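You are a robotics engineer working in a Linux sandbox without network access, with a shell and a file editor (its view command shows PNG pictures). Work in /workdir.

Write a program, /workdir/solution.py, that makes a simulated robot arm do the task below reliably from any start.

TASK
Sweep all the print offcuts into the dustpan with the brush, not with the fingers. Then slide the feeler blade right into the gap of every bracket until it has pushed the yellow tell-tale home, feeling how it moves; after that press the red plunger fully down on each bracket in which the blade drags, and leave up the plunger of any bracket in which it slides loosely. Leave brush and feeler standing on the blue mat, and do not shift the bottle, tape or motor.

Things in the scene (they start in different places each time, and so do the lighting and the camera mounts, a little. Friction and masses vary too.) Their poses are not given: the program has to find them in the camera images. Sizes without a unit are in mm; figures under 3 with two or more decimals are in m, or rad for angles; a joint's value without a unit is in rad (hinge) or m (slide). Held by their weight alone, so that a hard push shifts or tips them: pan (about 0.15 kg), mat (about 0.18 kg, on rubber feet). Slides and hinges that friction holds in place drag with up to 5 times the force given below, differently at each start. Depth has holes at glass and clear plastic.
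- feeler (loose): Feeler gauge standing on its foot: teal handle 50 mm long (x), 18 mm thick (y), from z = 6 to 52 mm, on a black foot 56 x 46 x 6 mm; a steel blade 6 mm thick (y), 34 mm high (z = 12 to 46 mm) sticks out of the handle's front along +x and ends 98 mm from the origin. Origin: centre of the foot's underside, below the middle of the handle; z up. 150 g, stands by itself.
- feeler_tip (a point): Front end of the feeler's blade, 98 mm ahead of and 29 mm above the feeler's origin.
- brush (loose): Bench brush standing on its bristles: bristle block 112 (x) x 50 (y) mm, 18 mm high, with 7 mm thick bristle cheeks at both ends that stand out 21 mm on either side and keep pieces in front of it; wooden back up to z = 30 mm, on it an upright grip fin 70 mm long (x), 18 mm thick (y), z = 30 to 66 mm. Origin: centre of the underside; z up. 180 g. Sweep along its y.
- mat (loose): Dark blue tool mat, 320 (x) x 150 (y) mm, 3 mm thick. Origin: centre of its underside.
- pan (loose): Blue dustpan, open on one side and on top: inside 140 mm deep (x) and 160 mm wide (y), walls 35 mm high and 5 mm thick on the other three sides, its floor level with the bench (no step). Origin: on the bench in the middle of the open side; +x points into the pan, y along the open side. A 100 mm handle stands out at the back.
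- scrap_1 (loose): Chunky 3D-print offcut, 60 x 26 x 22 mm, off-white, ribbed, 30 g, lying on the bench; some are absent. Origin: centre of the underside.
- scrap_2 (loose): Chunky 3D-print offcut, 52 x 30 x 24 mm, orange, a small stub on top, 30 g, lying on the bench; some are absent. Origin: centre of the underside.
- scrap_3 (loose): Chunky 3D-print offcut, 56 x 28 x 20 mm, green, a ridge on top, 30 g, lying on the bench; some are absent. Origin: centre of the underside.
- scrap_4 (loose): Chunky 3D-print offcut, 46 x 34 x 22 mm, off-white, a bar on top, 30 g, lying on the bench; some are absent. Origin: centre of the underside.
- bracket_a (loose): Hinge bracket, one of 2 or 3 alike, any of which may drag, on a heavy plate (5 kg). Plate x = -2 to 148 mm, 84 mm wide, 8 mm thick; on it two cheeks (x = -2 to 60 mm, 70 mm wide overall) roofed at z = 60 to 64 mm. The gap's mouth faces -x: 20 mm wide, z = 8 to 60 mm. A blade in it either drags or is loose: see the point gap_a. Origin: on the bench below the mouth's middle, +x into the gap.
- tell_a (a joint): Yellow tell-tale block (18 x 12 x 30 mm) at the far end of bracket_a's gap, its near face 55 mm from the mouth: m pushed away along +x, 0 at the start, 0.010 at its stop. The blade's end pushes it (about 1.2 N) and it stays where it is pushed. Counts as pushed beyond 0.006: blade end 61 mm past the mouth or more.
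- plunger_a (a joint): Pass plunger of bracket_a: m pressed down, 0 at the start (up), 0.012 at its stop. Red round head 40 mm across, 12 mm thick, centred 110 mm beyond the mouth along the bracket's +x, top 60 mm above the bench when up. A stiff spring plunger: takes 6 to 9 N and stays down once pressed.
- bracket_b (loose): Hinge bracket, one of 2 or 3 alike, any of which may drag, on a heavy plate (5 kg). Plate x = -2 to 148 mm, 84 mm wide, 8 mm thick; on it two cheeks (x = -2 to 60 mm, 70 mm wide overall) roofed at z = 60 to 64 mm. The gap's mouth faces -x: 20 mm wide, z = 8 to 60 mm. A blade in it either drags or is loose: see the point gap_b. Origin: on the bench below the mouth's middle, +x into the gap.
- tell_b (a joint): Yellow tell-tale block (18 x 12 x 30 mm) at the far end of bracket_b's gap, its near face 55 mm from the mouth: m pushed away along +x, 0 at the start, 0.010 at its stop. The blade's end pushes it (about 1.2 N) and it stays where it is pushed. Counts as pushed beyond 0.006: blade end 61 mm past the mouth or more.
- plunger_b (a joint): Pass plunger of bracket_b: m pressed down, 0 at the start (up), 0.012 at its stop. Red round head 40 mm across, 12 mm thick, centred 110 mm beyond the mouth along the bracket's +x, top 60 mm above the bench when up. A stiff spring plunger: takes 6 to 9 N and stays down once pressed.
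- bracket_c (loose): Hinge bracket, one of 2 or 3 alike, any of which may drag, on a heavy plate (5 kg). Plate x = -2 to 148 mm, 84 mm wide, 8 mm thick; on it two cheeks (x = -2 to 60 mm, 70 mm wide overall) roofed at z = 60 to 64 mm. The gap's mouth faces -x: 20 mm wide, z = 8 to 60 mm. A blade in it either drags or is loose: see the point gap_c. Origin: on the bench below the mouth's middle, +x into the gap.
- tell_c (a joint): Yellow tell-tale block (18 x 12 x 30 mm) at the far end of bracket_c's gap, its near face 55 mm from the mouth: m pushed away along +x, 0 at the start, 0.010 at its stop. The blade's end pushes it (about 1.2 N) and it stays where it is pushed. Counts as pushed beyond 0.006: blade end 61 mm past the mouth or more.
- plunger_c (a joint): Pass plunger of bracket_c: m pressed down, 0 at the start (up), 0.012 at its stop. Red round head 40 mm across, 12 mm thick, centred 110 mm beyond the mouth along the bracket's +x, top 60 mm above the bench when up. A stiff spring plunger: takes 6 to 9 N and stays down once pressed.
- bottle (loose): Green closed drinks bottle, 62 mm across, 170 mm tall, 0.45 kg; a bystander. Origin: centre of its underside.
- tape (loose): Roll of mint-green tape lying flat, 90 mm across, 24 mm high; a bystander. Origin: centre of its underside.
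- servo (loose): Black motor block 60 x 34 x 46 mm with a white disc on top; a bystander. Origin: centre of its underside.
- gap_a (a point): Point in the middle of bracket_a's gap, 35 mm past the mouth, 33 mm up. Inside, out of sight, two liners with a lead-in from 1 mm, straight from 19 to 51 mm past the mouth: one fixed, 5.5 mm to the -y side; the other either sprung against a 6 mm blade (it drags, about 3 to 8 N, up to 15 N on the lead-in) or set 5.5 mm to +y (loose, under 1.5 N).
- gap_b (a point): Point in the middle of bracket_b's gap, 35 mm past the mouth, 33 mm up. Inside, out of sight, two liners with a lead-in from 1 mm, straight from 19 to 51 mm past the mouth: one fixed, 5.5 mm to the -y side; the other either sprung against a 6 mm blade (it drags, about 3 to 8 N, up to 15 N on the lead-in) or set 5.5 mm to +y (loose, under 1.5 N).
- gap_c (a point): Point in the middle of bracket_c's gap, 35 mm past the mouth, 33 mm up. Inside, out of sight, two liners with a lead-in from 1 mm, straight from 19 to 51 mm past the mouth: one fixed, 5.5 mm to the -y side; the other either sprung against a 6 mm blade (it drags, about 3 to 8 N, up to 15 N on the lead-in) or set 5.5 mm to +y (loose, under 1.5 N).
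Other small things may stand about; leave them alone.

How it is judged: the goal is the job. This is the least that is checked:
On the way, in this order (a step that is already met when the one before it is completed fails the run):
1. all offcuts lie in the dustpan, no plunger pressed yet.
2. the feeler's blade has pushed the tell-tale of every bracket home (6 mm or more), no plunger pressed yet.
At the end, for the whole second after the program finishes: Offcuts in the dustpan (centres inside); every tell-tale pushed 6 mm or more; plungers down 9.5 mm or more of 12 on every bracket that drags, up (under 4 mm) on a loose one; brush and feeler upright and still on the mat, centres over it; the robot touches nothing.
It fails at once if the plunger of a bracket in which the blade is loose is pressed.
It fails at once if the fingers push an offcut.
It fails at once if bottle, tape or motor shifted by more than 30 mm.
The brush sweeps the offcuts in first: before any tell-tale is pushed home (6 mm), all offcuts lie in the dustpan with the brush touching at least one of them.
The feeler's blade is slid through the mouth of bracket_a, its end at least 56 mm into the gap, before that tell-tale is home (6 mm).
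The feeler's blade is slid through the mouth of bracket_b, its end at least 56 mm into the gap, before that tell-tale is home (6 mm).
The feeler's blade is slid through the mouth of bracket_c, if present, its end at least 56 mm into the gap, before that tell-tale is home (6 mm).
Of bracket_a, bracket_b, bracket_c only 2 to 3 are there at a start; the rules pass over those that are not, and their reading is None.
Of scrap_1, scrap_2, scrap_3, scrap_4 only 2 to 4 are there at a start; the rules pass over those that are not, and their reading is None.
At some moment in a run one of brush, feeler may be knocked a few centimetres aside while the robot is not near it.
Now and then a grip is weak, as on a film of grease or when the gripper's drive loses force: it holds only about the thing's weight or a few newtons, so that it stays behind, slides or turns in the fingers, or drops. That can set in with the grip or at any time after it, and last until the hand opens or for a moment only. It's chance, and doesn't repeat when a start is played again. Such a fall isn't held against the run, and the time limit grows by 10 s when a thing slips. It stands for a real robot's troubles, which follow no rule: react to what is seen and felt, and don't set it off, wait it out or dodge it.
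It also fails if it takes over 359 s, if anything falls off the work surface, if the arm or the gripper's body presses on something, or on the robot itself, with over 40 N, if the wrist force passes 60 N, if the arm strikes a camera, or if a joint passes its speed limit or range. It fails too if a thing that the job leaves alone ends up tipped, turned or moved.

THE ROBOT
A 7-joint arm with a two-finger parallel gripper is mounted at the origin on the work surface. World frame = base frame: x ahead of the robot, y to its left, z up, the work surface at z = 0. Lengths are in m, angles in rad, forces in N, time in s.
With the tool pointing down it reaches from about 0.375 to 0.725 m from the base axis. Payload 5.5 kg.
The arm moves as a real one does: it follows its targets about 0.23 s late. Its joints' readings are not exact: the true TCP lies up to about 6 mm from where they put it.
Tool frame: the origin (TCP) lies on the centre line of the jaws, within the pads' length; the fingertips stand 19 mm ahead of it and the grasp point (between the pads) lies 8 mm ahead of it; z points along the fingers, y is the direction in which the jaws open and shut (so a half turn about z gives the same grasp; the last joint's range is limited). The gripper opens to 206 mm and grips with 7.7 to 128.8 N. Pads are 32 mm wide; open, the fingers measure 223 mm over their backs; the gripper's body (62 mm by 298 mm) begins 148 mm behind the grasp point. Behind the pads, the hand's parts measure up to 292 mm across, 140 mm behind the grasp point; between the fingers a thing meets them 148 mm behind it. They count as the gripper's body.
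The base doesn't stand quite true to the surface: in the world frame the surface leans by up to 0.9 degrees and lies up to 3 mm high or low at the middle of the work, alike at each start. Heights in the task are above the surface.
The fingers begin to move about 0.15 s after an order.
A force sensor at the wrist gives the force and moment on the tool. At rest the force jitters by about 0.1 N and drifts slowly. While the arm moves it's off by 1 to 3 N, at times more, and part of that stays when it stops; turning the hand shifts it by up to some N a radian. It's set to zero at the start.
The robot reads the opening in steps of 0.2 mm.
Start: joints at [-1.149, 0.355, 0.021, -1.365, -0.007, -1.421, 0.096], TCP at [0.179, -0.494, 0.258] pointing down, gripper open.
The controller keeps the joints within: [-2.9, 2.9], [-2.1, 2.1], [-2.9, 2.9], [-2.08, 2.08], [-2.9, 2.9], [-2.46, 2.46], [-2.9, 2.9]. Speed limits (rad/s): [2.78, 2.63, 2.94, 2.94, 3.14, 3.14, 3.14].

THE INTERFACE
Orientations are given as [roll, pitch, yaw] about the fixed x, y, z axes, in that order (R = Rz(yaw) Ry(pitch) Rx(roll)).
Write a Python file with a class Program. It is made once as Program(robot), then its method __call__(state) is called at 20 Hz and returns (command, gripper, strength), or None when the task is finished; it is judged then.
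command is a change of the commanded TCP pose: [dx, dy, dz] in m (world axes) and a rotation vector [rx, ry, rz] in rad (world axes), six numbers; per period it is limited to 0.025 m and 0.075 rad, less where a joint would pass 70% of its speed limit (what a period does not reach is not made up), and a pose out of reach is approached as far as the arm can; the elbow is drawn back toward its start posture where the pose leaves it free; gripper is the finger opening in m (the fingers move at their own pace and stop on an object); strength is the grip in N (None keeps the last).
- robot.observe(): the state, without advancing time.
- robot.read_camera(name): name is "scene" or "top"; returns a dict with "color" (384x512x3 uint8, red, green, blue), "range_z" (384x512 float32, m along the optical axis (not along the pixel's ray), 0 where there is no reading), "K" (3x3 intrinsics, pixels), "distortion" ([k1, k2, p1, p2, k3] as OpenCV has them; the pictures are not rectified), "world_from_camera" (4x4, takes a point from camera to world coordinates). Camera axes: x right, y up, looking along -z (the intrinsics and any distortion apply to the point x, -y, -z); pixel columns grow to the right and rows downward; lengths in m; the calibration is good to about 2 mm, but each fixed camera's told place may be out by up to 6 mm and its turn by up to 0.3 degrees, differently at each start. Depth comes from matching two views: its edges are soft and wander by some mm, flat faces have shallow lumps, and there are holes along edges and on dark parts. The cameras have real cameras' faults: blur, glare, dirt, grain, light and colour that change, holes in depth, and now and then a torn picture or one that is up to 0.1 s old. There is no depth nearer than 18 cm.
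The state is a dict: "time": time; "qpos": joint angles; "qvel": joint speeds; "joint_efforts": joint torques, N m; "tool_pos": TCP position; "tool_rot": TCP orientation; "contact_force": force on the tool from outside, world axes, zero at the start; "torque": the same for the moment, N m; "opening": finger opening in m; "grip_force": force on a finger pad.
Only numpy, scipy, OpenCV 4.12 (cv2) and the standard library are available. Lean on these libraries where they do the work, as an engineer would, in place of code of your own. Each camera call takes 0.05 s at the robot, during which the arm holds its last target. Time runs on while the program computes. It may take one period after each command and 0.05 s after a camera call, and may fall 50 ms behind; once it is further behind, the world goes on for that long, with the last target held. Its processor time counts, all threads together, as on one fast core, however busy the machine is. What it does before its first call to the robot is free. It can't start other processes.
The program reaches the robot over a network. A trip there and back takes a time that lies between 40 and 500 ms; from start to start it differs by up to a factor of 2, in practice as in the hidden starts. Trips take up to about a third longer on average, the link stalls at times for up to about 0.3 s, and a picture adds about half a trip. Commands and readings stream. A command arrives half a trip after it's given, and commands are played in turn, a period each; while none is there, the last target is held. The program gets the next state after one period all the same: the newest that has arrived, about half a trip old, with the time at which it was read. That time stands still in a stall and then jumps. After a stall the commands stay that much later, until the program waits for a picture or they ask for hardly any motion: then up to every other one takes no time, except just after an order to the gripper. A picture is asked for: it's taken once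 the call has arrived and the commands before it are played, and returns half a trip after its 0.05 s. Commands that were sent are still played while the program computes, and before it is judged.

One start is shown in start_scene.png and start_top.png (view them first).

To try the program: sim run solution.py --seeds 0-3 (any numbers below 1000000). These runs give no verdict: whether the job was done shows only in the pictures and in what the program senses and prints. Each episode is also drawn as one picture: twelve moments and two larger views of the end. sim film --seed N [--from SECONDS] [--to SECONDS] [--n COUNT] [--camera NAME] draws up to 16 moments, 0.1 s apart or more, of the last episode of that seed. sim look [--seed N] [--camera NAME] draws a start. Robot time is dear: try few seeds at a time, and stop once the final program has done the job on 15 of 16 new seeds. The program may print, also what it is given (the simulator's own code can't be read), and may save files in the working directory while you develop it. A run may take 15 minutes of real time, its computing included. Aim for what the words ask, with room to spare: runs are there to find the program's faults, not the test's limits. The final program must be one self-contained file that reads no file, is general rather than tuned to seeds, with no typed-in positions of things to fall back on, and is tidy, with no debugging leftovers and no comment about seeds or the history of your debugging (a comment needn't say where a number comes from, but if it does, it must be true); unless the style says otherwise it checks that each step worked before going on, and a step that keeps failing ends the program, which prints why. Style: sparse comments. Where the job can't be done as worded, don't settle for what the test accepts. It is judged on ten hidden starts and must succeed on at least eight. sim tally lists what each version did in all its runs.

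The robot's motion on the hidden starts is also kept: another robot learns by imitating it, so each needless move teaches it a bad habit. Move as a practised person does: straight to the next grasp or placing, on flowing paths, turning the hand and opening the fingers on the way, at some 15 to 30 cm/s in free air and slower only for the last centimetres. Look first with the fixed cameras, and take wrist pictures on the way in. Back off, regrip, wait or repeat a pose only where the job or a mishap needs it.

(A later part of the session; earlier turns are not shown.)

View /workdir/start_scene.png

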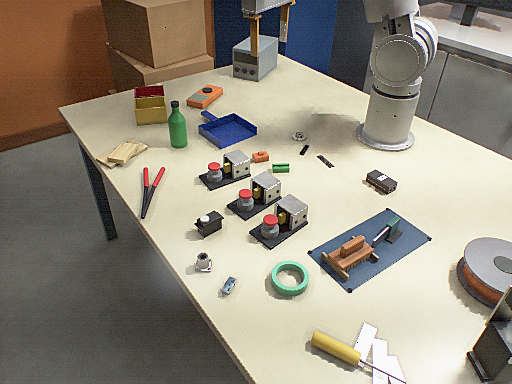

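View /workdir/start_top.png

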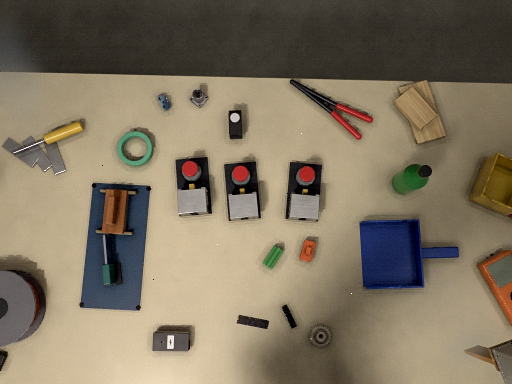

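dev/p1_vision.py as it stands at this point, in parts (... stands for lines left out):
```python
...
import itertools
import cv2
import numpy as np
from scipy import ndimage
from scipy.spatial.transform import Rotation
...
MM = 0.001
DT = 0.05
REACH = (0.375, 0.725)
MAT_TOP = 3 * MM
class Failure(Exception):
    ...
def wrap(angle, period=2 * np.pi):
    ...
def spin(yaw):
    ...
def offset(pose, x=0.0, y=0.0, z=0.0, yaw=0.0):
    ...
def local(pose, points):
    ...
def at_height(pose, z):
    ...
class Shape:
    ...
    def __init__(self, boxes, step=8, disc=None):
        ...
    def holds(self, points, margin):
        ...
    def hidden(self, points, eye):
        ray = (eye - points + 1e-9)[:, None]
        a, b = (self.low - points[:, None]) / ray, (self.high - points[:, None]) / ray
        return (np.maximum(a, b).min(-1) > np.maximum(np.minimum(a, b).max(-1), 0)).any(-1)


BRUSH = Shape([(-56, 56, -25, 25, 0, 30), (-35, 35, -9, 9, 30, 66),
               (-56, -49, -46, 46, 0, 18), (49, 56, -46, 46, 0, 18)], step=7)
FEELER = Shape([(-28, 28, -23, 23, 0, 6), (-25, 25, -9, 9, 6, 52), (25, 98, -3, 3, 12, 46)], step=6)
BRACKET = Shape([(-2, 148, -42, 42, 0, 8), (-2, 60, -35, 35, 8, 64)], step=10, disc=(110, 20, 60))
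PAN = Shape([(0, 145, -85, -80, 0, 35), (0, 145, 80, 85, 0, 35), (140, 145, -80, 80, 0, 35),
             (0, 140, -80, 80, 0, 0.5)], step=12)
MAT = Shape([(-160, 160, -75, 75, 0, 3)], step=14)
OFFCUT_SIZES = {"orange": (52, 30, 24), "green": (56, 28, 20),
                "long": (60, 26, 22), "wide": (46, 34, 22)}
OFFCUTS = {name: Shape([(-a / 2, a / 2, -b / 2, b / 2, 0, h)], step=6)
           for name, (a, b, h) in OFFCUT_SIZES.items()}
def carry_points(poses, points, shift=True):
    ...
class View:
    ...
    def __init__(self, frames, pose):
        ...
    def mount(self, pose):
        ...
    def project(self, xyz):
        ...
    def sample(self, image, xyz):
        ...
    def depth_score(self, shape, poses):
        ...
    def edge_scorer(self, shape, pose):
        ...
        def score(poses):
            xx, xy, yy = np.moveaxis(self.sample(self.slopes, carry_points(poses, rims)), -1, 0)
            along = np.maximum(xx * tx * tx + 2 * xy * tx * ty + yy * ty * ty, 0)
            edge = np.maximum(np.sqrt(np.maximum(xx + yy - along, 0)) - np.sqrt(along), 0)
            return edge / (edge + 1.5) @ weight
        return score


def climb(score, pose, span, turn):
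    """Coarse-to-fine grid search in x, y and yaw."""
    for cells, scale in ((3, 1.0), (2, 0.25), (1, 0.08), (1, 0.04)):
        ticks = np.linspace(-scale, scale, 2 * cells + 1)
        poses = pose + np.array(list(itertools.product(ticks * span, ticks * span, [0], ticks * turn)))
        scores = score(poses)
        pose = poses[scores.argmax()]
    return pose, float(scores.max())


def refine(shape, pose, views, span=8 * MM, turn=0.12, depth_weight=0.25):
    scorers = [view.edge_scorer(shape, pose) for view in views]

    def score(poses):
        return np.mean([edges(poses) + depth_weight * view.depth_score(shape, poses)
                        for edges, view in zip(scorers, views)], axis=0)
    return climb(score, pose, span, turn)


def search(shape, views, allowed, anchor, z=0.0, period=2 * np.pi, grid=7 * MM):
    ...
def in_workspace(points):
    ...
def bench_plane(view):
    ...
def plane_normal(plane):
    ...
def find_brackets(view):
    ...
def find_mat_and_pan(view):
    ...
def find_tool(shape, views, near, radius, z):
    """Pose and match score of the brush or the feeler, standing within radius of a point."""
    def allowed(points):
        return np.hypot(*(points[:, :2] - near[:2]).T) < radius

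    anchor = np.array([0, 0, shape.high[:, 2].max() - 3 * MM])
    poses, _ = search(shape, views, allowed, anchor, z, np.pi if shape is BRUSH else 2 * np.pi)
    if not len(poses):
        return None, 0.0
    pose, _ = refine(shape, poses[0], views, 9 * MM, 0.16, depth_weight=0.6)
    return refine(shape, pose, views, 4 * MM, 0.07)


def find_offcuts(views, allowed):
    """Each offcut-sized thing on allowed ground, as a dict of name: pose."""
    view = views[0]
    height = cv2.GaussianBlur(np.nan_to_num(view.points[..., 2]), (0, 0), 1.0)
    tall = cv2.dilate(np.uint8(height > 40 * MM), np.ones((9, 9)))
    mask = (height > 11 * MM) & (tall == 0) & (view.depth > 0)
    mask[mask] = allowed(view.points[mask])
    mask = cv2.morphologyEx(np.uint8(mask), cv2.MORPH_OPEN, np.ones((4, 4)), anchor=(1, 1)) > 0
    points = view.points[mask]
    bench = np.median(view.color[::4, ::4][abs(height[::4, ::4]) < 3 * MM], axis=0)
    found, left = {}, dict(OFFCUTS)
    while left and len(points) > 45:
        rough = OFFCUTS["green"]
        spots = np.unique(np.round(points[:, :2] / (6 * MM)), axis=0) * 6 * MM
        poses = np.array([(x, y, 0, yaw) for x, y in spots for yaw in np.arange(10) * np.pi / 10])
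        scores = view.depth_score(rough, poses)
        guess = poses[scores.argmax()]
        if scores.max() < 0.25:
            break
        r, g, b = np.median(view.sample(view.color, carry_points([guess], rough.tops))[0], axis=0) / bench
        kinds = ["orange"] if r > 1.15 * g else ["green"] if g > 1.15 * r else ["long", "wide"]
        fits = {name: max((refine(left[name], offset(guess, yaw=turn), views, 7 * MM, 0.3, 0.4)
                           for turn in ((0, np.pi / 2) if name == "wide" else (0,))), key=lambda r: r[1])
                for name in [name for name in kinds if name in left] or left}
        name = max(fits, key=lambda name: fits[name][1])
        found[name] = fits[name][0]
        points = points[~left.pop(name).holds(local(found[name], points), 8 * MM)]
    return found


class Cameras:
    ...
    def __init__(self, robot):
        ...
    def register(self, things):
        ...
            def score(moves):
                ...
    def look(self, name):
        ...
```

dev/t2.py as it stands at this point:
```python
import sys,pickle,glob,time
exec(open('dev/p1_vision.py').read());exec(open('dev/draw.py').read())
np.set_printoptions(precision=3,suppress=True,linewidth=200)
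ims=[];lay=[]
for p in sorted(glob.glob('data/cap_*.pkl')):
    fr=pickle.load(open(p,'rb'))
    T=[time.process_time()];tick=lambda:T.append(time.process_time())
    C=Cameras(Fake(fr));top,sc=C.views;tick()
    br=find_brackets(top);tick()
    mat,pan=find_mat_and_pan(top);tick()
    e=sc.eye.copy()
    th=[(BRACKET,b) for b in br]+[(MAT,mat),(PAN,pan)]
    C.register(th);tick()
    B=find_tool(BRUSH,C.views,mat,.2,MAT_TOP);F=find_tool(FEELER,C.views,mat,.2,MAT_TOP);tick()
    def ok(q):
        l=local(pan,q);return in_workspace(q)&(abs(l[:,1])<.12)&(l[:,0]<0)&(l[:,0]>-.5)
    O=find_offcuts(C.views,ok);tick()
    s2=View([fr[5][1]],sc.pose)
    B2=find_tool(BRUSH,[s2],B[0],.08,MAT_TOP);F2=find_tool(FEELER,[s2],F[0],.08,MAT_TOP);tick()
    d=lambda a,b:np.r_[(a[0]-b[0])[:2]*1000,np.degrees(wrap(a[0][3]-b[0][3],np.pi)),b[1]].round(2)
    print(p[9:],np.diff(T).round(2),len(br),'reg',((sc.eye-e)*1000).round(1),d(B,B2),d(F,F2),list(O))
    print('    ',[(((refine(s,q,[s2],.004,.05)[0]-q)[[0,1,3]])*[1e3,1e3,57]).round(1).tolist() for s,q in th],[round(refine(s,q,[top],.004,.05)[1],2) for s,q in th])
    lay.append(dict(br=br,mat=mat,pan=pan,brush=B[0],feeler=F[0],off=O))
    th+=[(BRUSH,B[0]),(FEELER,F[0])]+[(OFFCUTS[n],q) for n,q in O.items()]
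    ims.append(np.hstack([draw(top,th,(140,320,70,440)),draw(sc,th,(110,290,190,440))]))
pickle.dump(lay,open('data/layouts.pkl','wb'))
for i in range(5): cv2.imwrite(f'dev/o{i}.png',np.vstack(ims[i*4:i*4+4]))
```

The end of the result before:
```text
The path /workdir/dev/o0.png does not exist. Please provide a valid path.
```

```bash
cd /workdir; sed -i 's/np.ones((4, 4)), anchor=(1, 1)) > 0/np.ones((3, 3))) > 0/' dev/p1_vision.py; sed -i 's/(l\[:,0\]<0)&/(l[:,0]<-.012)\&/' dev/t2.py; python3 dev/t2.py
```

View /workdir/dev/o0.png

```text
107218257.pkl [0.04 0.04 0.04 0.03 0.06 0.21 0.16] 2 reg [ 2.  -8.7  0. ] [ 0.89  1.15 -0.21  0.44] [-1.63  0.62 -1.53  0.31] ['orange', 'green', 'long', 'wide']
     [[1.8, -0.2, 0.5], [0.5, 1.7, -0.2], [-0.7, -1.2, -0.5], [-2.5, -0.8, -0.1]] [0.75, 0.71, 0.78, 0.67]
116310549.pkl [0.03 0.06 0.05 0.04 0.07 0.28 0.17] 3 reg [ 3.  -8.5  0. ] [ 0.6   0.93 -0.3   0.4 ] [-0.01 -0.91  0.95  0.47] ['green', 'orange', 'long', 'wide']
     [[0.8, 1.2, -0.3], [2.0, 0.5, 0.4], [1.2, 0.5, 0.2], [-1.7, -0.2, -0.4], [-3.3, -5.5, 0.2]] [0.64, 0.66, 0.63, 0.78, 0.56]
123610364.pkl [0.03 0.06 0.04 0.04 0.07 0.31 0.15] 3 reg [12.5 -5.6  0. ] [1.48 1.17 0.44 0.27] [-1.75  0.48 -0.25  0.3 ] ['green', 'orange', 'long', 'wide']
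     [[0.7, 0.7, -0.1], [0.3, 3.3, -0.8], [0.2, 3.7, -0.5], [-0.5, -0.8, -0.4], [-3.0, -5.2, -0.9]] [0.66, 0.7, 0.7, 0.7, 0.55]
129357414.pkl [0.03 0.07 0.04 0.04 0.07 0.04 0.04] 3 reg [-5.8 -2.8  0. ] [0.74 1.11 1.01 0.4 ] [0.23 0.44 1.23 0.45] ['long', 'wide']
     [[2.3, 3.5, -0.5], [2.2, 1.0, -0.5], [2.2, 0.5, 1.4], [-0.3, -1.5, 0.0], [-3.7, 0.8, 0.7]] [0.55, 0.55, 0.5, 0.74, 0.41]
1799222649748.pkl [0.03 0.06 0.05 0.04 0.07 0.17 0.16] 3 reg [ 3.2 -4.6  0. ] [ 0.93  0.57 -0.43  0.42] [1.38 0.54 1.28 0.39] ['long', 'green', 'wide']
     [[2.0, 1.8, 0.8], [1.7, 2.2, 1.1], [0.8, 2.0, -0.7], [-0.8, -1.8, -0.2], [-3.8, 4.0, 0.0]] [0.71, 0.66, 0.65, 0.82, 0.63]
1799222649881.pkl [0.03 0.07 0.06 0.04 0.07 0.31 0.17] 3 reg [  2.3 -10.2   0. ] [0.3  0.3  0.39 0.41] [-1.88 -0.95  0.76  0.51] ['green', 'orange', 'long', 'wide']
     [[1.3, -0.3, 0.4], [1.0, 1.0, 0.0], [1.3, 2.0, -0.7], [-0.7, 0.0, -0.4], [-5.2, -5.5, 0.3]] [0.65, 0.69, 0.63, 0.83, 0.55]
1799222649990.pkl [0.03 0.07 0.05 0.04 0.07 0.23 0.18] 3 reg [  3.4 -11.2   0. ] [ 0.12  0.27 -0.07  0.41] [-6.96  4.    8.8   0.31] ['green', 'long', 'orange', 'wide']
     [[1.5, -0.2, 0.7], [0.8, -1.5, 1.4], [1.0, 0.9, 0.1], [-0.8, -1.2, -0.2], [-1.7, -1.0, -0.7]] [0.67, 0.66, 0.59, 0.81, 0.65]
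1799222650603.pkl [0.03 0.06 0.05 0.04 0.08 0.24 0.17] 3 reg [-1.8  1.   0. ] [0.36 1.12 0.34 0.43] [-2.28 -0.85  0.86  0.4 ] ['long', 'green', 'orange', 'wide']
     [[0.7, -0.7, 0.7], [1.3, 3.0, -0.4], [1.7, 0.2, 0.5], [-0.7, -1.2, -0.4], [-2.3, -1.2, -0.8]] [0.7, 0.68, 0.68, 0.84, 0.64]
54163186.pkl [0.03 0.06 0.05 0.04 0.07 0.07 0.04] 3 reg [-1.8 -4.3  0. ] [ 0.34 -0.04 -0.74  0.41] [ 0.38 -0.44  0.19  0.43] ['orange', 'green', 'long', 'wide']
     [[1.8, 0.5, -0.2], [0.5, 1.8, -0.7], [-0.2, -0.3, 0.4], [-0.5, -0.2, 0.2], [-1.8, -2.2, 0.5]] [0.64, 0.66, 0.64, 0.83, 0.67]
74335687.pkl [0.03 0.06 0.05 0.03 0.08 0.03 0.04] 2 reg [1.7 0.6 0. ] [1.54 1.34 0.07 0.45] [ 1.46  1.69 -0.68  0.39] ['long', 'green']
     [[1.0, 1.3, -0.1], [1.0, -0.3, 0.9], [-0.7, -0.2, -0.2], [-3.0, -1.2, 0.0]] [0.69, 0.68, 0.83, 0.72]
77784240.pkl [0.03 0.05 0.04 0.03 0.06 0.2  0.17] 2 reg [ 4.2 -4.1  0. ] [-0.25  0.7  -0.46  0.45] [-0.43  0.04  1.31  0.43] ['orange', 'long', 'wide', 'green']
     [[0.0, 1.7, 0.7], [1.0, 3.2, -0.4], [-0.2, -1.3, 0.0], [0.3, 0.7, -0.8]] [0.68, 0.66, 0.72, 0.63]
78156295.pkl [0.03 0.06 0.05 0.04 0.07 0.32 0.17] 3 reg [-6.1 -4.5  0. ] [-0.91  0.61 -0.47  0.38] [-0.23  0.28  1.35  0.49] ['green', 'orange', 'long', 'wide']
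     [[2.7, 1.2, 0.0], [-0.3, 1.7, 0.2], [3.2, 1.7, -0.2], [-0.5, -0.2, -0.2], [-3.6, -5.5, -0.2]] [0.69, 0.64, 0.68, 0.85, 0.56]
83227262.pkl [0.03 0.06 0.06 0.03 0.07 0.32 0.16] 2 reg [6.3 2.3 0. ] [ 0.09 -0.07  0.22  0.38] [ -6.84  -7.85 -16.99   0.15] ['green', 'orange', 'long', 'wide']
     [[0.0, 0.8, 0.6], [0.7, 2.2, -0.6], [0.0, -0.3, -0.1], [-1.8, -5.3, 0.2]] [0.63, 0.64, 0.84, 0.55]
84410770.pkl [0.03 0.06 0.06 0.04 0.07 0.29 0.16] 3 reg [-8.  -9.9  0. ] [0.58 0.09 0.2  0.37] [-1.22 -0.73  0.5   0.33] ['green', 'long', 'orange', 'wide']
     [[0.5, 2.2, -0.7], [1.7, -0.5, 1.4], [0.5, 0.5, 0.9], [0.2, -1.0, -0.4], [-1.7, -2.8, 0.9]] [0.66, 0.68, 0.66, 0.83, 0.54]
88240180.pkl [0.03 0.06 0.06 0.04 0.08 0.31 0.16] 3 reg [  6.6 -14.5   0. ] [0.75 0.61 1.08 0.42] [-0.99 -1.    0.9   0.31] ['green', 'orange', 'long', 'wide']
     [[0.3, 3.3, -0.6], [2.2, 2.7, -0.7], [0.8, 4.2, -0.7], [-0.7, -1.2, -0.4], [-2.8, -5.2, -0.2]] [0.72, 0.7, 0.7, 0.86, 0.54]
89321185.pkl [0.03 0.06 0.06 0.04 0.07 0.29 0.16] 3 reg [ 4.8 -2.1  0. ] [-0.02  1.1  -0.32  0.33] [-1.66  0.72 -0.02  0.33] ['green', 'orange', 'long', 'wide']
     [[-0.3, 1.5, -0.7], [-0.2, 4.3, 0.4], [1.0, 3.8, -1.1], [0.5, -1.0, -0.1], [-0.7, -4.3, 0.1]] [0.61, 0.62, 0.63, 0.83, 0.56]
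89393446.pkl [0.03 0.06 0.05 0.04 0.07 0.32 0.16] 3 reg [1.1 0.7 0. ] [0.95 0.71 0.03 0.36] [-0.14 -0.34  0.57  0.38] ['green', 'orange', 'long', 'wide']
     [[0.8, 2.0, -0.2], [0.8, 1.7, 0.4], [2.3, -0.5, 0.9], [-0.3, -0.3, -0.1], [-4.3, -5.5, -0.9]] [0.67, 0.65, 0.6, 0.82, 0.54]
90986921.pkl [0.03 0.07 0.06 0.04 0.08 0.24 0.17] 3 reg [ 2.2 -7.2  0. ] [ 0.46 -0.51  0.78  0.29] [-0.85  0.09 -0.92  0.23] ['long', 'wide', 'orange', 'green']
     [[-0.8, -0.3, 0.6], [0.8, 1.3, -0.7], [-0.3, -1.7, -0.1], [-0.8, 1.0, -0.4], [-2.5, -5.5, -1.1]] [0.72, 0.7, 0.68, 0.85, 0.53]
92180253.pkl [0.03 0.06 0.05 0.04 0.07 0.32 0.17] 3 reg [-3.5 -6.9  0. ] [1.09 1.29 0.   0.41] [1.79 0.15 0.32 0.33] ['green', 'orange', 'long', 'wide']
     [[1.5, 0.2, 0.1], [0.7, 3.3, -0.6], [2.0, 0.9, 0.0], [-0.8, -0.8, -0.4], [-4.5, -5.3, -0.7]] [0.72, 0.71, 0.71, 0.82, 0.52]
96610353.pkl [0.03 0.05 0.06 0.03 0.07 0.33 0.16] 2 reg [ 2.3 -9.7  0. ] [ 1.95 -0.56  0.64  0.43] [-1.67 -1.22  0.35  0.41] ['green', 'orange', 'long', 'wide']
     [[1.3, 3.5, -1.1], [1.3, 2.7, -0.6], [-0.8, -0.2, -0.5], [-4.3, -5.3, 0.0]] [0.69, 0.67, 0.82, 0.55]
```

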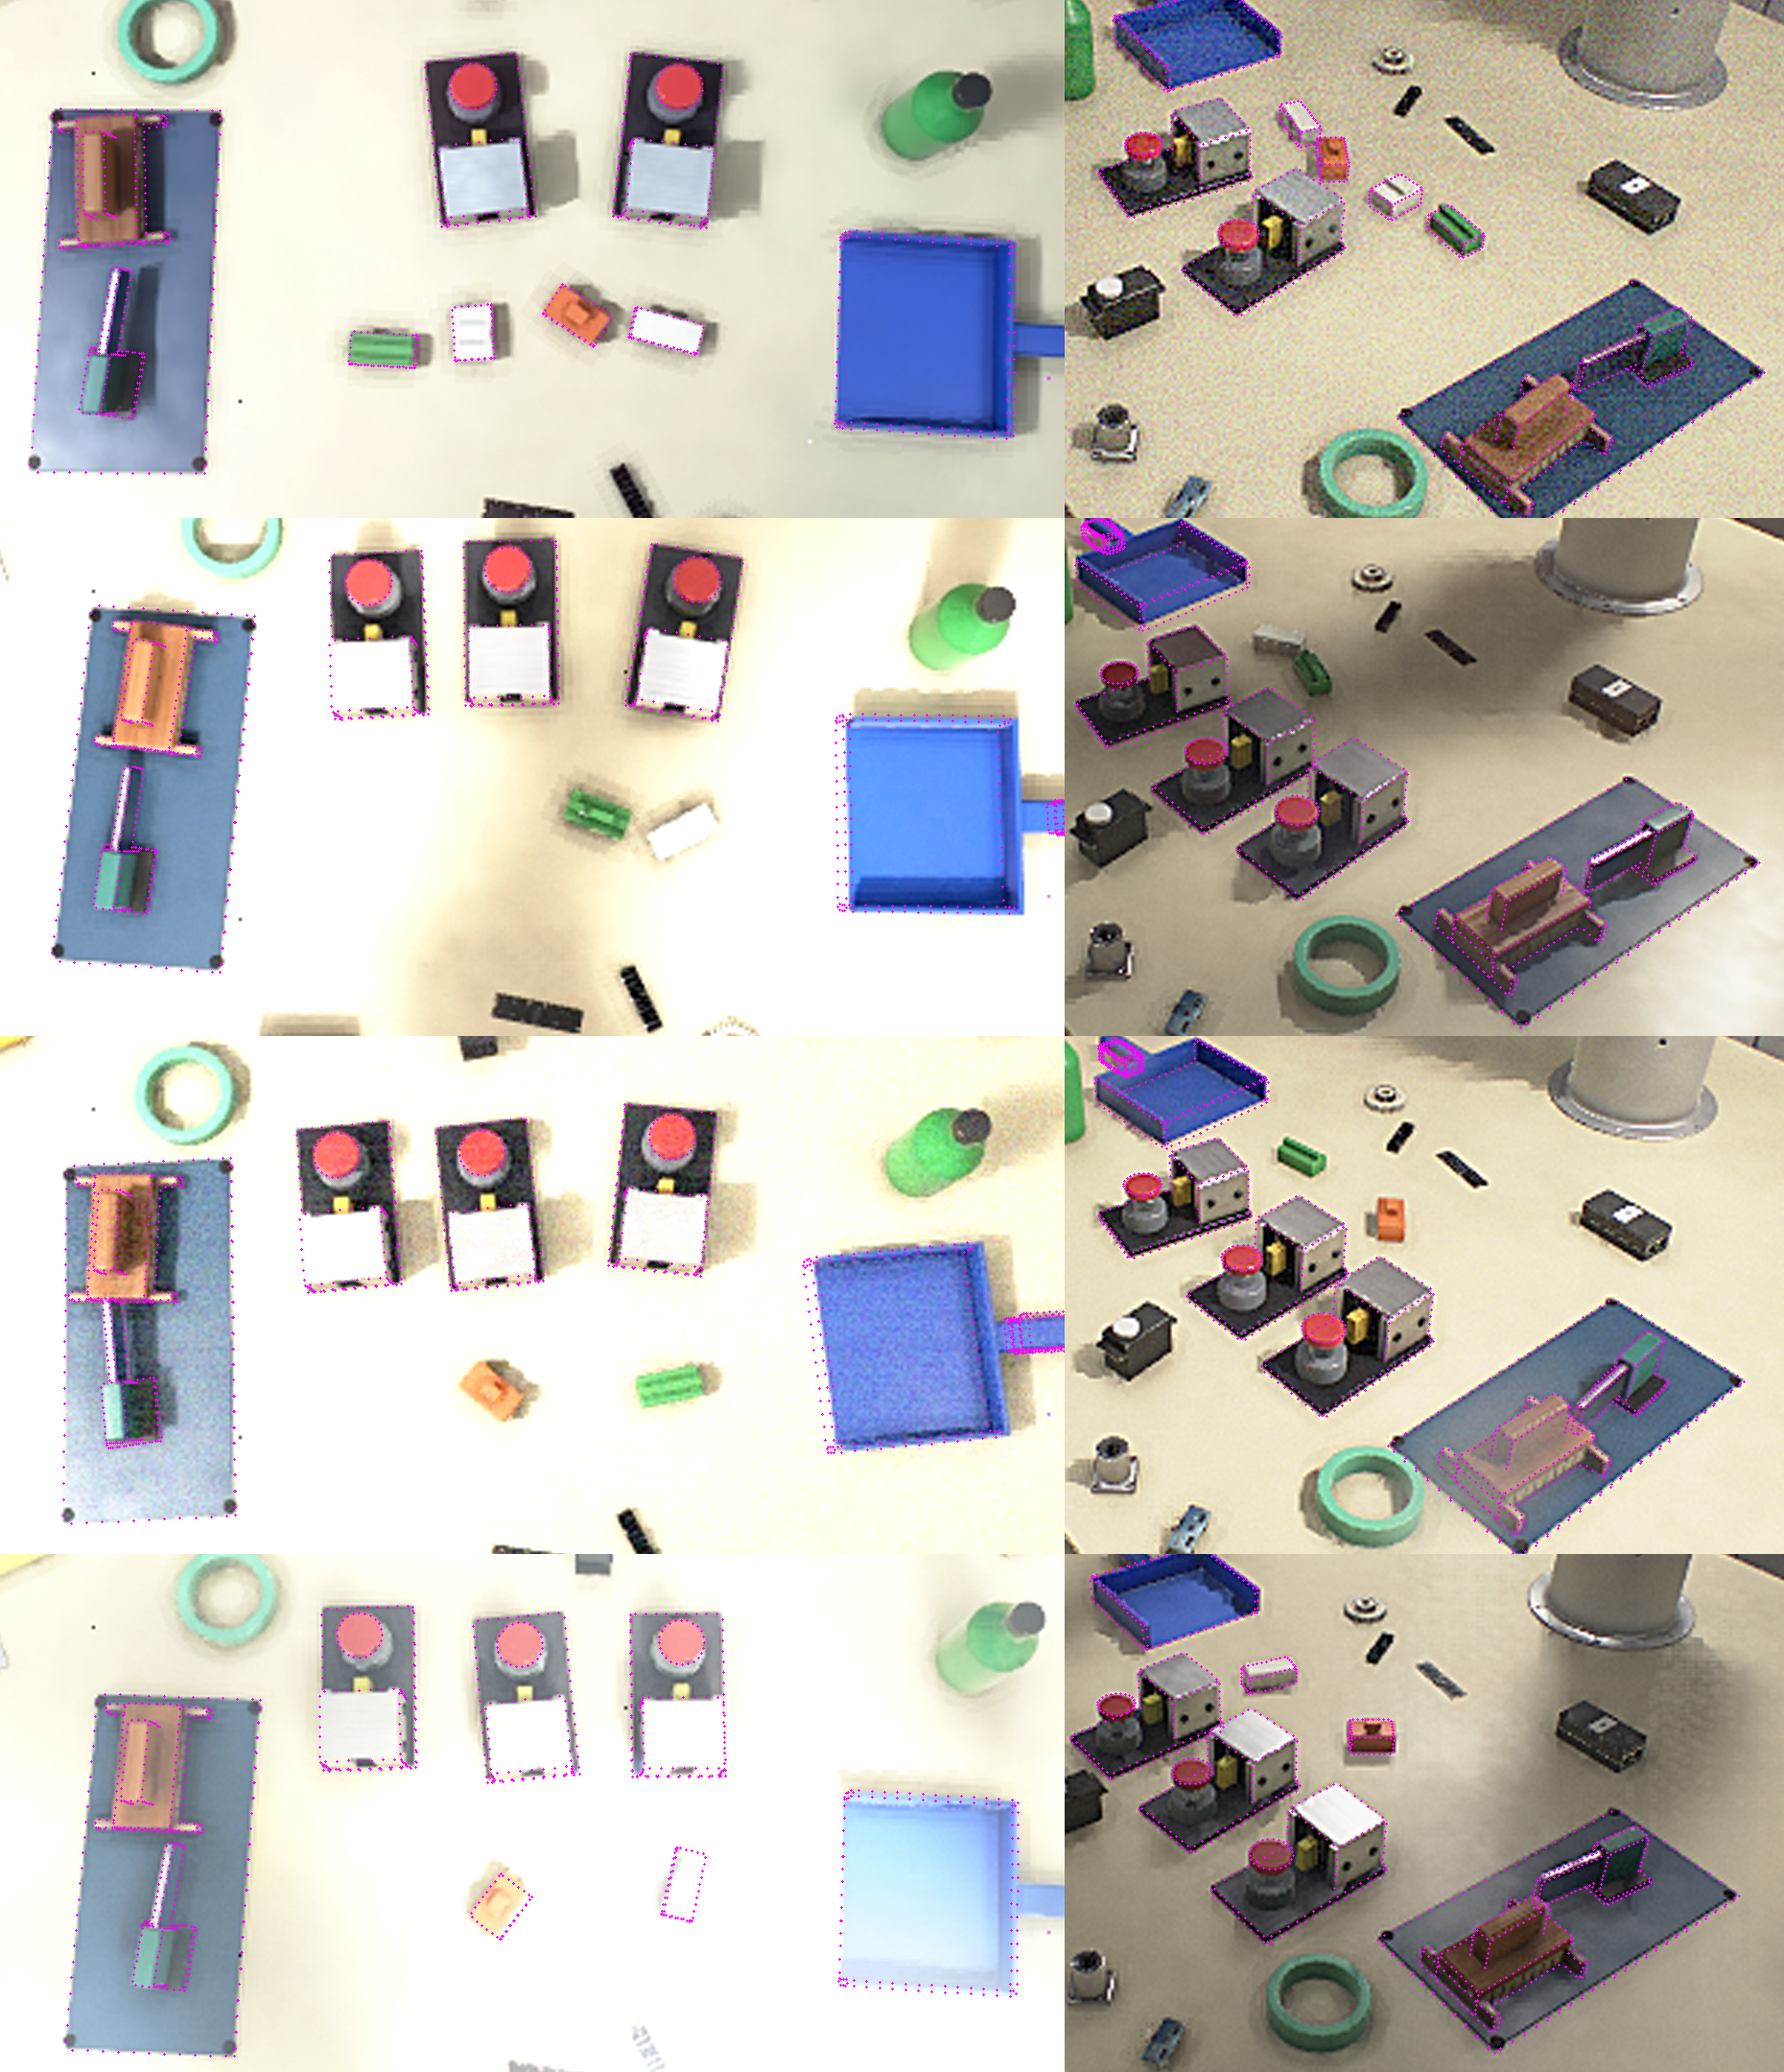

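```bash
cd /workdir; python3 - <<'E'
s=open('dev/p1_vision.py').read()
s=s.replace("(0, 140, -80, 80, 0, 0.5)], step=12)","(0, 140, -80, 80, 0, 0.5), (145, 245, -13, 13, 25, 35)], step=12)")
s=s.replace('''def climb(score, pose, span, turn):
    """Coarse-to-fine grid search in x, y and yaw."""
    for cells, scale in ((3, 1.0), (2, 0.25), (1, 0.08), (1, 0.04)):
''','''def climb(score, pose, span, turn, first=3):
    """Coarse-to-fine grid search in x, y and yaw."""
    for cells, scale in ((first, 1.0), (2, 0.75 / first), (1, 0.24 / first), (1, 0.12 / first)):
''')
s=s.replace("turn=0.12, depth_weight=0.25):","turn=0.12, depth_weight=0.25, first=3):").replace("return climb(score, pose, span, turn)","return climb(score, pose, span, turn, first)")
s=s.replace('''    if not len(poses):
        return None, 0.0
    pose, _ = refine(shape, poses[0], views, 9 * MM, 0.16, depth_weight=0.6)
    return refine(shape, pose, views, 4 * MM, 0.07)
''','''    guesses = [refine(shape, pose, views, 12 * MM, 0.24, 0.4, first=5)[0] for pose in poses[:1]]
    fits = [refine(shape, pose, views, 4 * MM, 0.07) for pose in guesses + [at_height(near, z)]]
    return max(fits, key=lambda fit: fit[1])
''')
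open('dev/p1_vision.py','w').write(s)
E
sed -i 's/BRUSH,\[s2\],B\[0\]/BRUSH,[s2],B[0]+[.02,.02,0,.3]/;s/FEELER,\[s2\],F\[0\]/FEELER,[s2],F[0]+[.02,.02,0,.3]/' dev/t2.py
cat >> dev/t2.py <<'E'
out={}
def acc(k,view,pose,ax,val,r0,r1,res=.25):
    a=np.arange(*r0,res);b=np.arange(*r1,res);A,Bb=np.meshgrid(a,b[::-1]);V=np.full_like(A,val)
    pts=np.stack([A,Bb,V] if ax=='z' else [A,V,Bb] if ax=='y' else [V,A,Bb],-1)*MM
    im=view.sample(view.color,np.moveaxis(pts@spin(pose[3]).T+pose[:3],-1,0))
    out.setdefault(k,[]).append(im)
    rng[k]=(r0,r1,res)
rng={}
for (top,sc),L in zip(allv,lay):
    for b in L['br']:
        acc('roof_top',top,b,'z',64,(-30,170),(-60,60));acc('roof_sc',sc,b,'z',64,(-30,170),(-60,60));acc('side_sc',sc,b,'y',6,(-30,170),(-20,100))
        acc('plate_sc',sc,b,'z',8,(-30,170),(-60,60));acc('plate_top',top,b,'z',8,(-30,170),(-60,60))
    acc('f_top',top,L['feeler'],'z',49,(-60,140),(-60,60));acc('f_side',sc,L['feeler'],'y',3,(-60,140),(-30,90))
    acc('b_top',top,L['brush'],'z',18,(-100,100),(-60,60));acc('pan',top,L['pan'],'z',35,(-100,300),(-120,120),.5)
ims=[]
for k,v in out.items():
    im=np.uint8(np.mean(v,0)[...,::-1]).copy();r0,r1,res=rng[k]
    for x in range(r0[0],r0[1],10):
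        for y in range(r1[0],r1[1],10):
            cv2.circle(im,(int((x-r0[0])/res),int((r1[1]-y)/res)-1),3 if x==0 and y==0 else 1,(255,0,255),-1)
    cv2.putText(im,k,(5,20),0,.7,(0,0,0),2);ims.append(im)
cv2.imwrite('dev/m.png',np.vstack([np.hstack(ims[i*3:i*3+3]) for i in range(3)]))
E
sed -i 's/^ims=\[\];lay=\[\]/ims=[];lay=[];allv=[]/;s/^    lay.append/    allv.append(C.views);lay.append/' dev/t2.py; python3 dev/t2.py
```

View /workdir/dev/m.png

```text
107218257.pkl [0.05 0.05 0.08 0.1  0.45 0.24 0.29] 2 reg [ 2.  -8.7  0. ] [0.76 1.34 0.33 0.44] [-1.15 -0.15 -2.73  0.32] ['orange', 'green', 'long', 'wide']
     [[1.5, 0.5, 0.0], [0.5, 1.7, -0.2], [-0.7, -1.2, -0.5], [-2.5, -0.5, -0.1]] [0.75, 0.71, 0.78, 0.64]
116310549.pkl [0.11 0.12 0.09 0.12 0.5  0.13 0.29] 3 reg [ 2.2 -7.7  0. ] [ 0.95  1.03 -0.49  0.4 ] [0.   0.03 0.17 0.47] ['green', 'long']
     [[1.3, 1.3, -0.4], [2.2, 0.7, 0.4], [1.3, 0.5, 0.4], [-1.2, -0.5, 0.0], [-2.7, -1.7, 0.1]] [0.64, 0.66, 0.63, 0.78, 0.65]
123610364.pkl [0.09 0.14 0.08 0.12 0.52 0.08 0.27] 3 reg [11.1 -4.6  0. ] [1.22 1.95 0.52 0.27] [-1.9   0.85 -0.49  0.42] ['green', 'orange']
     [[0.7, -0.2, 0.1], [0.7, 2.3, -0.6], [0.8, 3.0, -0.1], [-0.7, -1.4, -0.1], [-1.2, 2.6, 0.1]] [0.66, 0.7, 0.7, 0.7, 0.63]
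129357414.pkl [0.09 0.14 0.08 0.12 0.53 0.15 0.3 ] 3 reg [-5.8 -2.8  0. ] [0.77 0.74 0.86 0.4 ] [-0.39  1.1   1.01  0.45] ['long', 'wide']
     [[2.3, 3.5, -0.5], [2.2, 1.0, -0.5], [2.2, 0.5, 1.4], [-0.3, -1.5, 0.0], [-2.2, 3.2, 0.6]] [0.55, 0.55, 0.5, 0.74, 0.42]
1799222649748.pkl [0.08 0.13 0.09 0.13 0.52 0.21 0.3 ] 3 reg [ 3.9 -4.8  0. ] [ 0.89  0.47 -0.2   0.42] [1.08 0.29 0.7  0.39] ['long', 'green', 'wide']
     [[1.8, 2.2, 0.7], [1.5, 2.5, 1.1], [0.5, 3.0, -0.9], [-0.7, -1.5, -0.2], [-3.0, 5.0, 0.4]] [0.71, 0.66, 0.65, 0.82, 0.61]
1799222649881.pkl [0.1  0.13 0.09 0.13 0.51 0.19 0.3 ] 3 reg [  1.8 -10.    0. ] [0.5  0.66 0.33 0.41] [-0.95 -1.41  1.36  0.51] ['green', 'long', 'wide']
     [[1.0, -0.8, 0.6], [1.0, 1.2, -0.1], [0.3, 0.0, 0.0], [-1.2, -0.2, -0.2], [-2.2, -2.3, 0.0]] [0.65, 0.69, 0.63, 0.83, 0.64]
1799222649990.pkl [0.08 0.13 0.09 0.12 0.48 0.26 0.3 ] 3 reg [  3.6 -11.5   0. ] [0.18 0.25 0.   0.41] [-70.32  29.04 -47.21   0.25] ['green', 'long', 'orange', 'wide']
     [[1.5, -1.0, 1.1], [1.0, -0.7, 0.8], [1.0, 1.2, -0.1], [-0.8, -1.3, -0.4], [-2.5, -1.7, 0.4]] [0.67, 0.66, 0.59, 0.81, 0.61]
1799222650603.pkl [0.09 0.13 0.09 0.12 0.54 0.27 0.3 ] 3 reg [-2.3  1.1  0. ] [ 0.82  1.48 -0.66  0.43] [ 0.26 -0.66  1.13  0.39] ['long', 'green', 'orange', 'wide']
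     [[0.3, -0.8, 1.2], [1.5, 2.5, -0.3], [1.2, -0.1, 0.5], [-0.7, -1.5, -0.2], [-2.5, -0.7, 0.1]] [0.7, 0.68, 0.68, 0.84, 0.61]
54163186.pkl [0.08 0.13 0.09 0.12 0.51 0.27 0.26] 3 reg [-0.7 -5.6  0. ] [ 0.35 -0.09 -0.49  0.41] [-1.42 -0.03  2.88  0.43] ['orange', 'green', 'long', 'wide']
     [[0.0, 1.5, -1.5], [0.8, 2.7, -1.2], [-0.5, -0.5, 0.5], [0.2, 0.0, 0.0], [-1.8, -3.2, 1.3]] [0.64, 0.66, 0.64, 0.83, 0.64]
74335687.pkl [0.08 0.13 0.09 0.1  0.51 0.13 0.29] 2 reg [ 2.5 -0.4  0. ] [1.16 1.3  0.5  0.44] [-1.06 -0.05  0.17  0.39] ['long', 'green']
     [[0.5, 1.0, -0.1], [2.0, -0.2, 1.5], [-0.7, -0.2, -0.4], [-2.7, -0.5, 0.8]] [0.69, 0.68, 0.83, 0.68]
77784240.pkl [0.1  0.13 0.08 0.1  0.48 0.25 0.29] 2 reg [ 4.2 -4.1  0. ] [-0.36  0.56 -0.45  0.45] [2.6  0.32 0.82 0.42] ['orange', 'long', 'wide', 'green']
     [[0.0, 1.7, 0.7], [1.0, 3.2, -0.4], [-0.2, -1.3, 0.0], [0.1, 0.8, -0.5]] [0.68, 0.66, 0.72, 0.6]
78156295.pkl [0.09 0.14 0.1  0.12 0.49 0.24 0.29] 3 reg [-6.6 -4.6  0. ] [-0.72  0.77 -0.35  0.38] [ 0.17 -0.19  0.86  0.49] ['green', 'long', 'orange', 'wide']
     [[2.2, 0.8, 0.2], [-0.3, 1.7, 0.1], [2.6, 1.5, -0.2], [-1.0, -0.7, -0.2], [-1.8, 0.8, -0.2]] [0.69, 0.64, 0.68, 0.85, 0.66]
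83227262.pkl [0.09 0.12 0.09 0.1  0.5  0.27 0.29] 2 reg [5.2 3.1 0. ] [-0.16  0.16 -0.31  0.38] [-1.3  -0.37 -2.77  0.2 ] ['green', 'long', 'orange', 'wide']
     [[1.2, 1.2, 0.1], [0.7, 1.8, -0.5], [-0.2, -0.8, 0.0], [-3.5, -1.2, 0.7]] [0.63, 0.64, 0.84, 0.67]
84410770.pkl [0.09 0.14 0.09 0.12 0.47 0.24 0.29] 3 reg [-9.1 -9.4  0. ] [ 0.93  0.68 -0.    0.37] [-3.94  0.05 -6.09  0.21] ['orange', 'green', 'long', 'wide']
     [[0.0, 1.2, -0.2], [2.3, -0.7, 1.2], [1.2, -0.2, 1.1], [-0.2, -1.8, -0.2], [-2.3, 0.5, 0.7]] [0.66, 0.68, 0.66, 0.83, 0.62]
88240180.pkl [0.08 0.14 0.09 0.12 0.52 0.25 0.27] 3 reg [  5.1 -14.1   0. ] [0.9  1.56 0.13 0.42] [ 0.32 -0.13  0.33  0.44] ['orange', 'green', 'wide', 'long']
     [[0.5, 4.7, -0.7], [0.8, 1.0, -0.5], [0.7, 3.5, -0.7], [-1.2, -2.2, -0.2], [-3.1, 1.5, 0.1]] [0.72, 0.7, 0.7, 0.86, 0.62]
89321185.pkl [0.09 0.13 0.09 0.13 0.49 0.13 0.29] 3 reg [ 3.7 -1.5  0. ] [0.2  0.65 0.16 0.33] [-5.65  1.05 -3.72  0.32] ['long', 'green']
     [[-0.2, 1.3, -0.8], [0.0, 3.8, 0.4], [1.3, 1.8, -0.4], [0.3, -1.5, 0.0], [-0.8, 3.8, 0.8]] [0.61, 0.62, 0.63, 0.83, 0.67]
89393446.pkl [0.1  0.13 0.09 0.12 0.53 0.24 0.29] 3 reg [-0.3  1.6  0. ] [ 1.54  1.37 -0.34  0.36] [-1.13  0.42 -0.56  0.38] ['orange', 'wide', 'green', 'long']
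     [[0.8, 0.5, 0.8], [1.2, 1.2, 0.5], [2.0, -1.5, 1.4], [-0.8, -0.8, 0.0], [-4.8, -0.5, 0.9]] [0.67, 0.65, 0.6, 0.82, 0.64]
90986921.pkl [0.08 0.14 0.09 0.12 0.53 0.27 0.26] 3 reg [ 1.7 -6.3  0. ] [ 0.26 -0.13  0.49  0.29] [-1.05  0.52 -1.02  0.23] ['green', 'long', 'orange', 'wide']
     [[-0.3, 0.7, -0.8], [1.0, 0.9, -0.4], [0.5, -1.7, 0.0], [-0.7, 0.8, -0.2], [-0.7, -3.5, 0.2]] [0.72, 0.7, 0.68, 0.85, 0.65]
92180253.pkl [0.08 0.13 0.08 0.12 0.49 0.26 0.29] 3 reg [-3.7 -6.9  0. ] [0.98 1.35 0.35 0.41] [2.57 0.35 0.99 0.33] ['long', 'orange', 'green', 'wide']
     [[1.5, -0.3, 0.1], [0.7, 1.3, 0.1], [1.9, 0.7, 0.0], [-0.8, -1.2, -0.4], [-3.2, 0.0, 0.2]] [0.72, 0.71, 0.71, 0.82, 0.61]
96610353.pkl [0.08 0.11 0.09 0.1  0.48 0.23 0.28] 2 reg [ 0.8 -8.1  0. ] [1.87 0.16 0.7  0.43] [ 0.48 -0.89  0.2   0.4 ] ['green', 'long', 'orange', 'wide']
     [[2.3, 3.0, -0.8], [1.8, 1.8, -0.2], [-1.0, -0.8, -0.4], [-3.5, -0.8, 0.6]] [0.69, 0.67, 0.82, 0.66]
```

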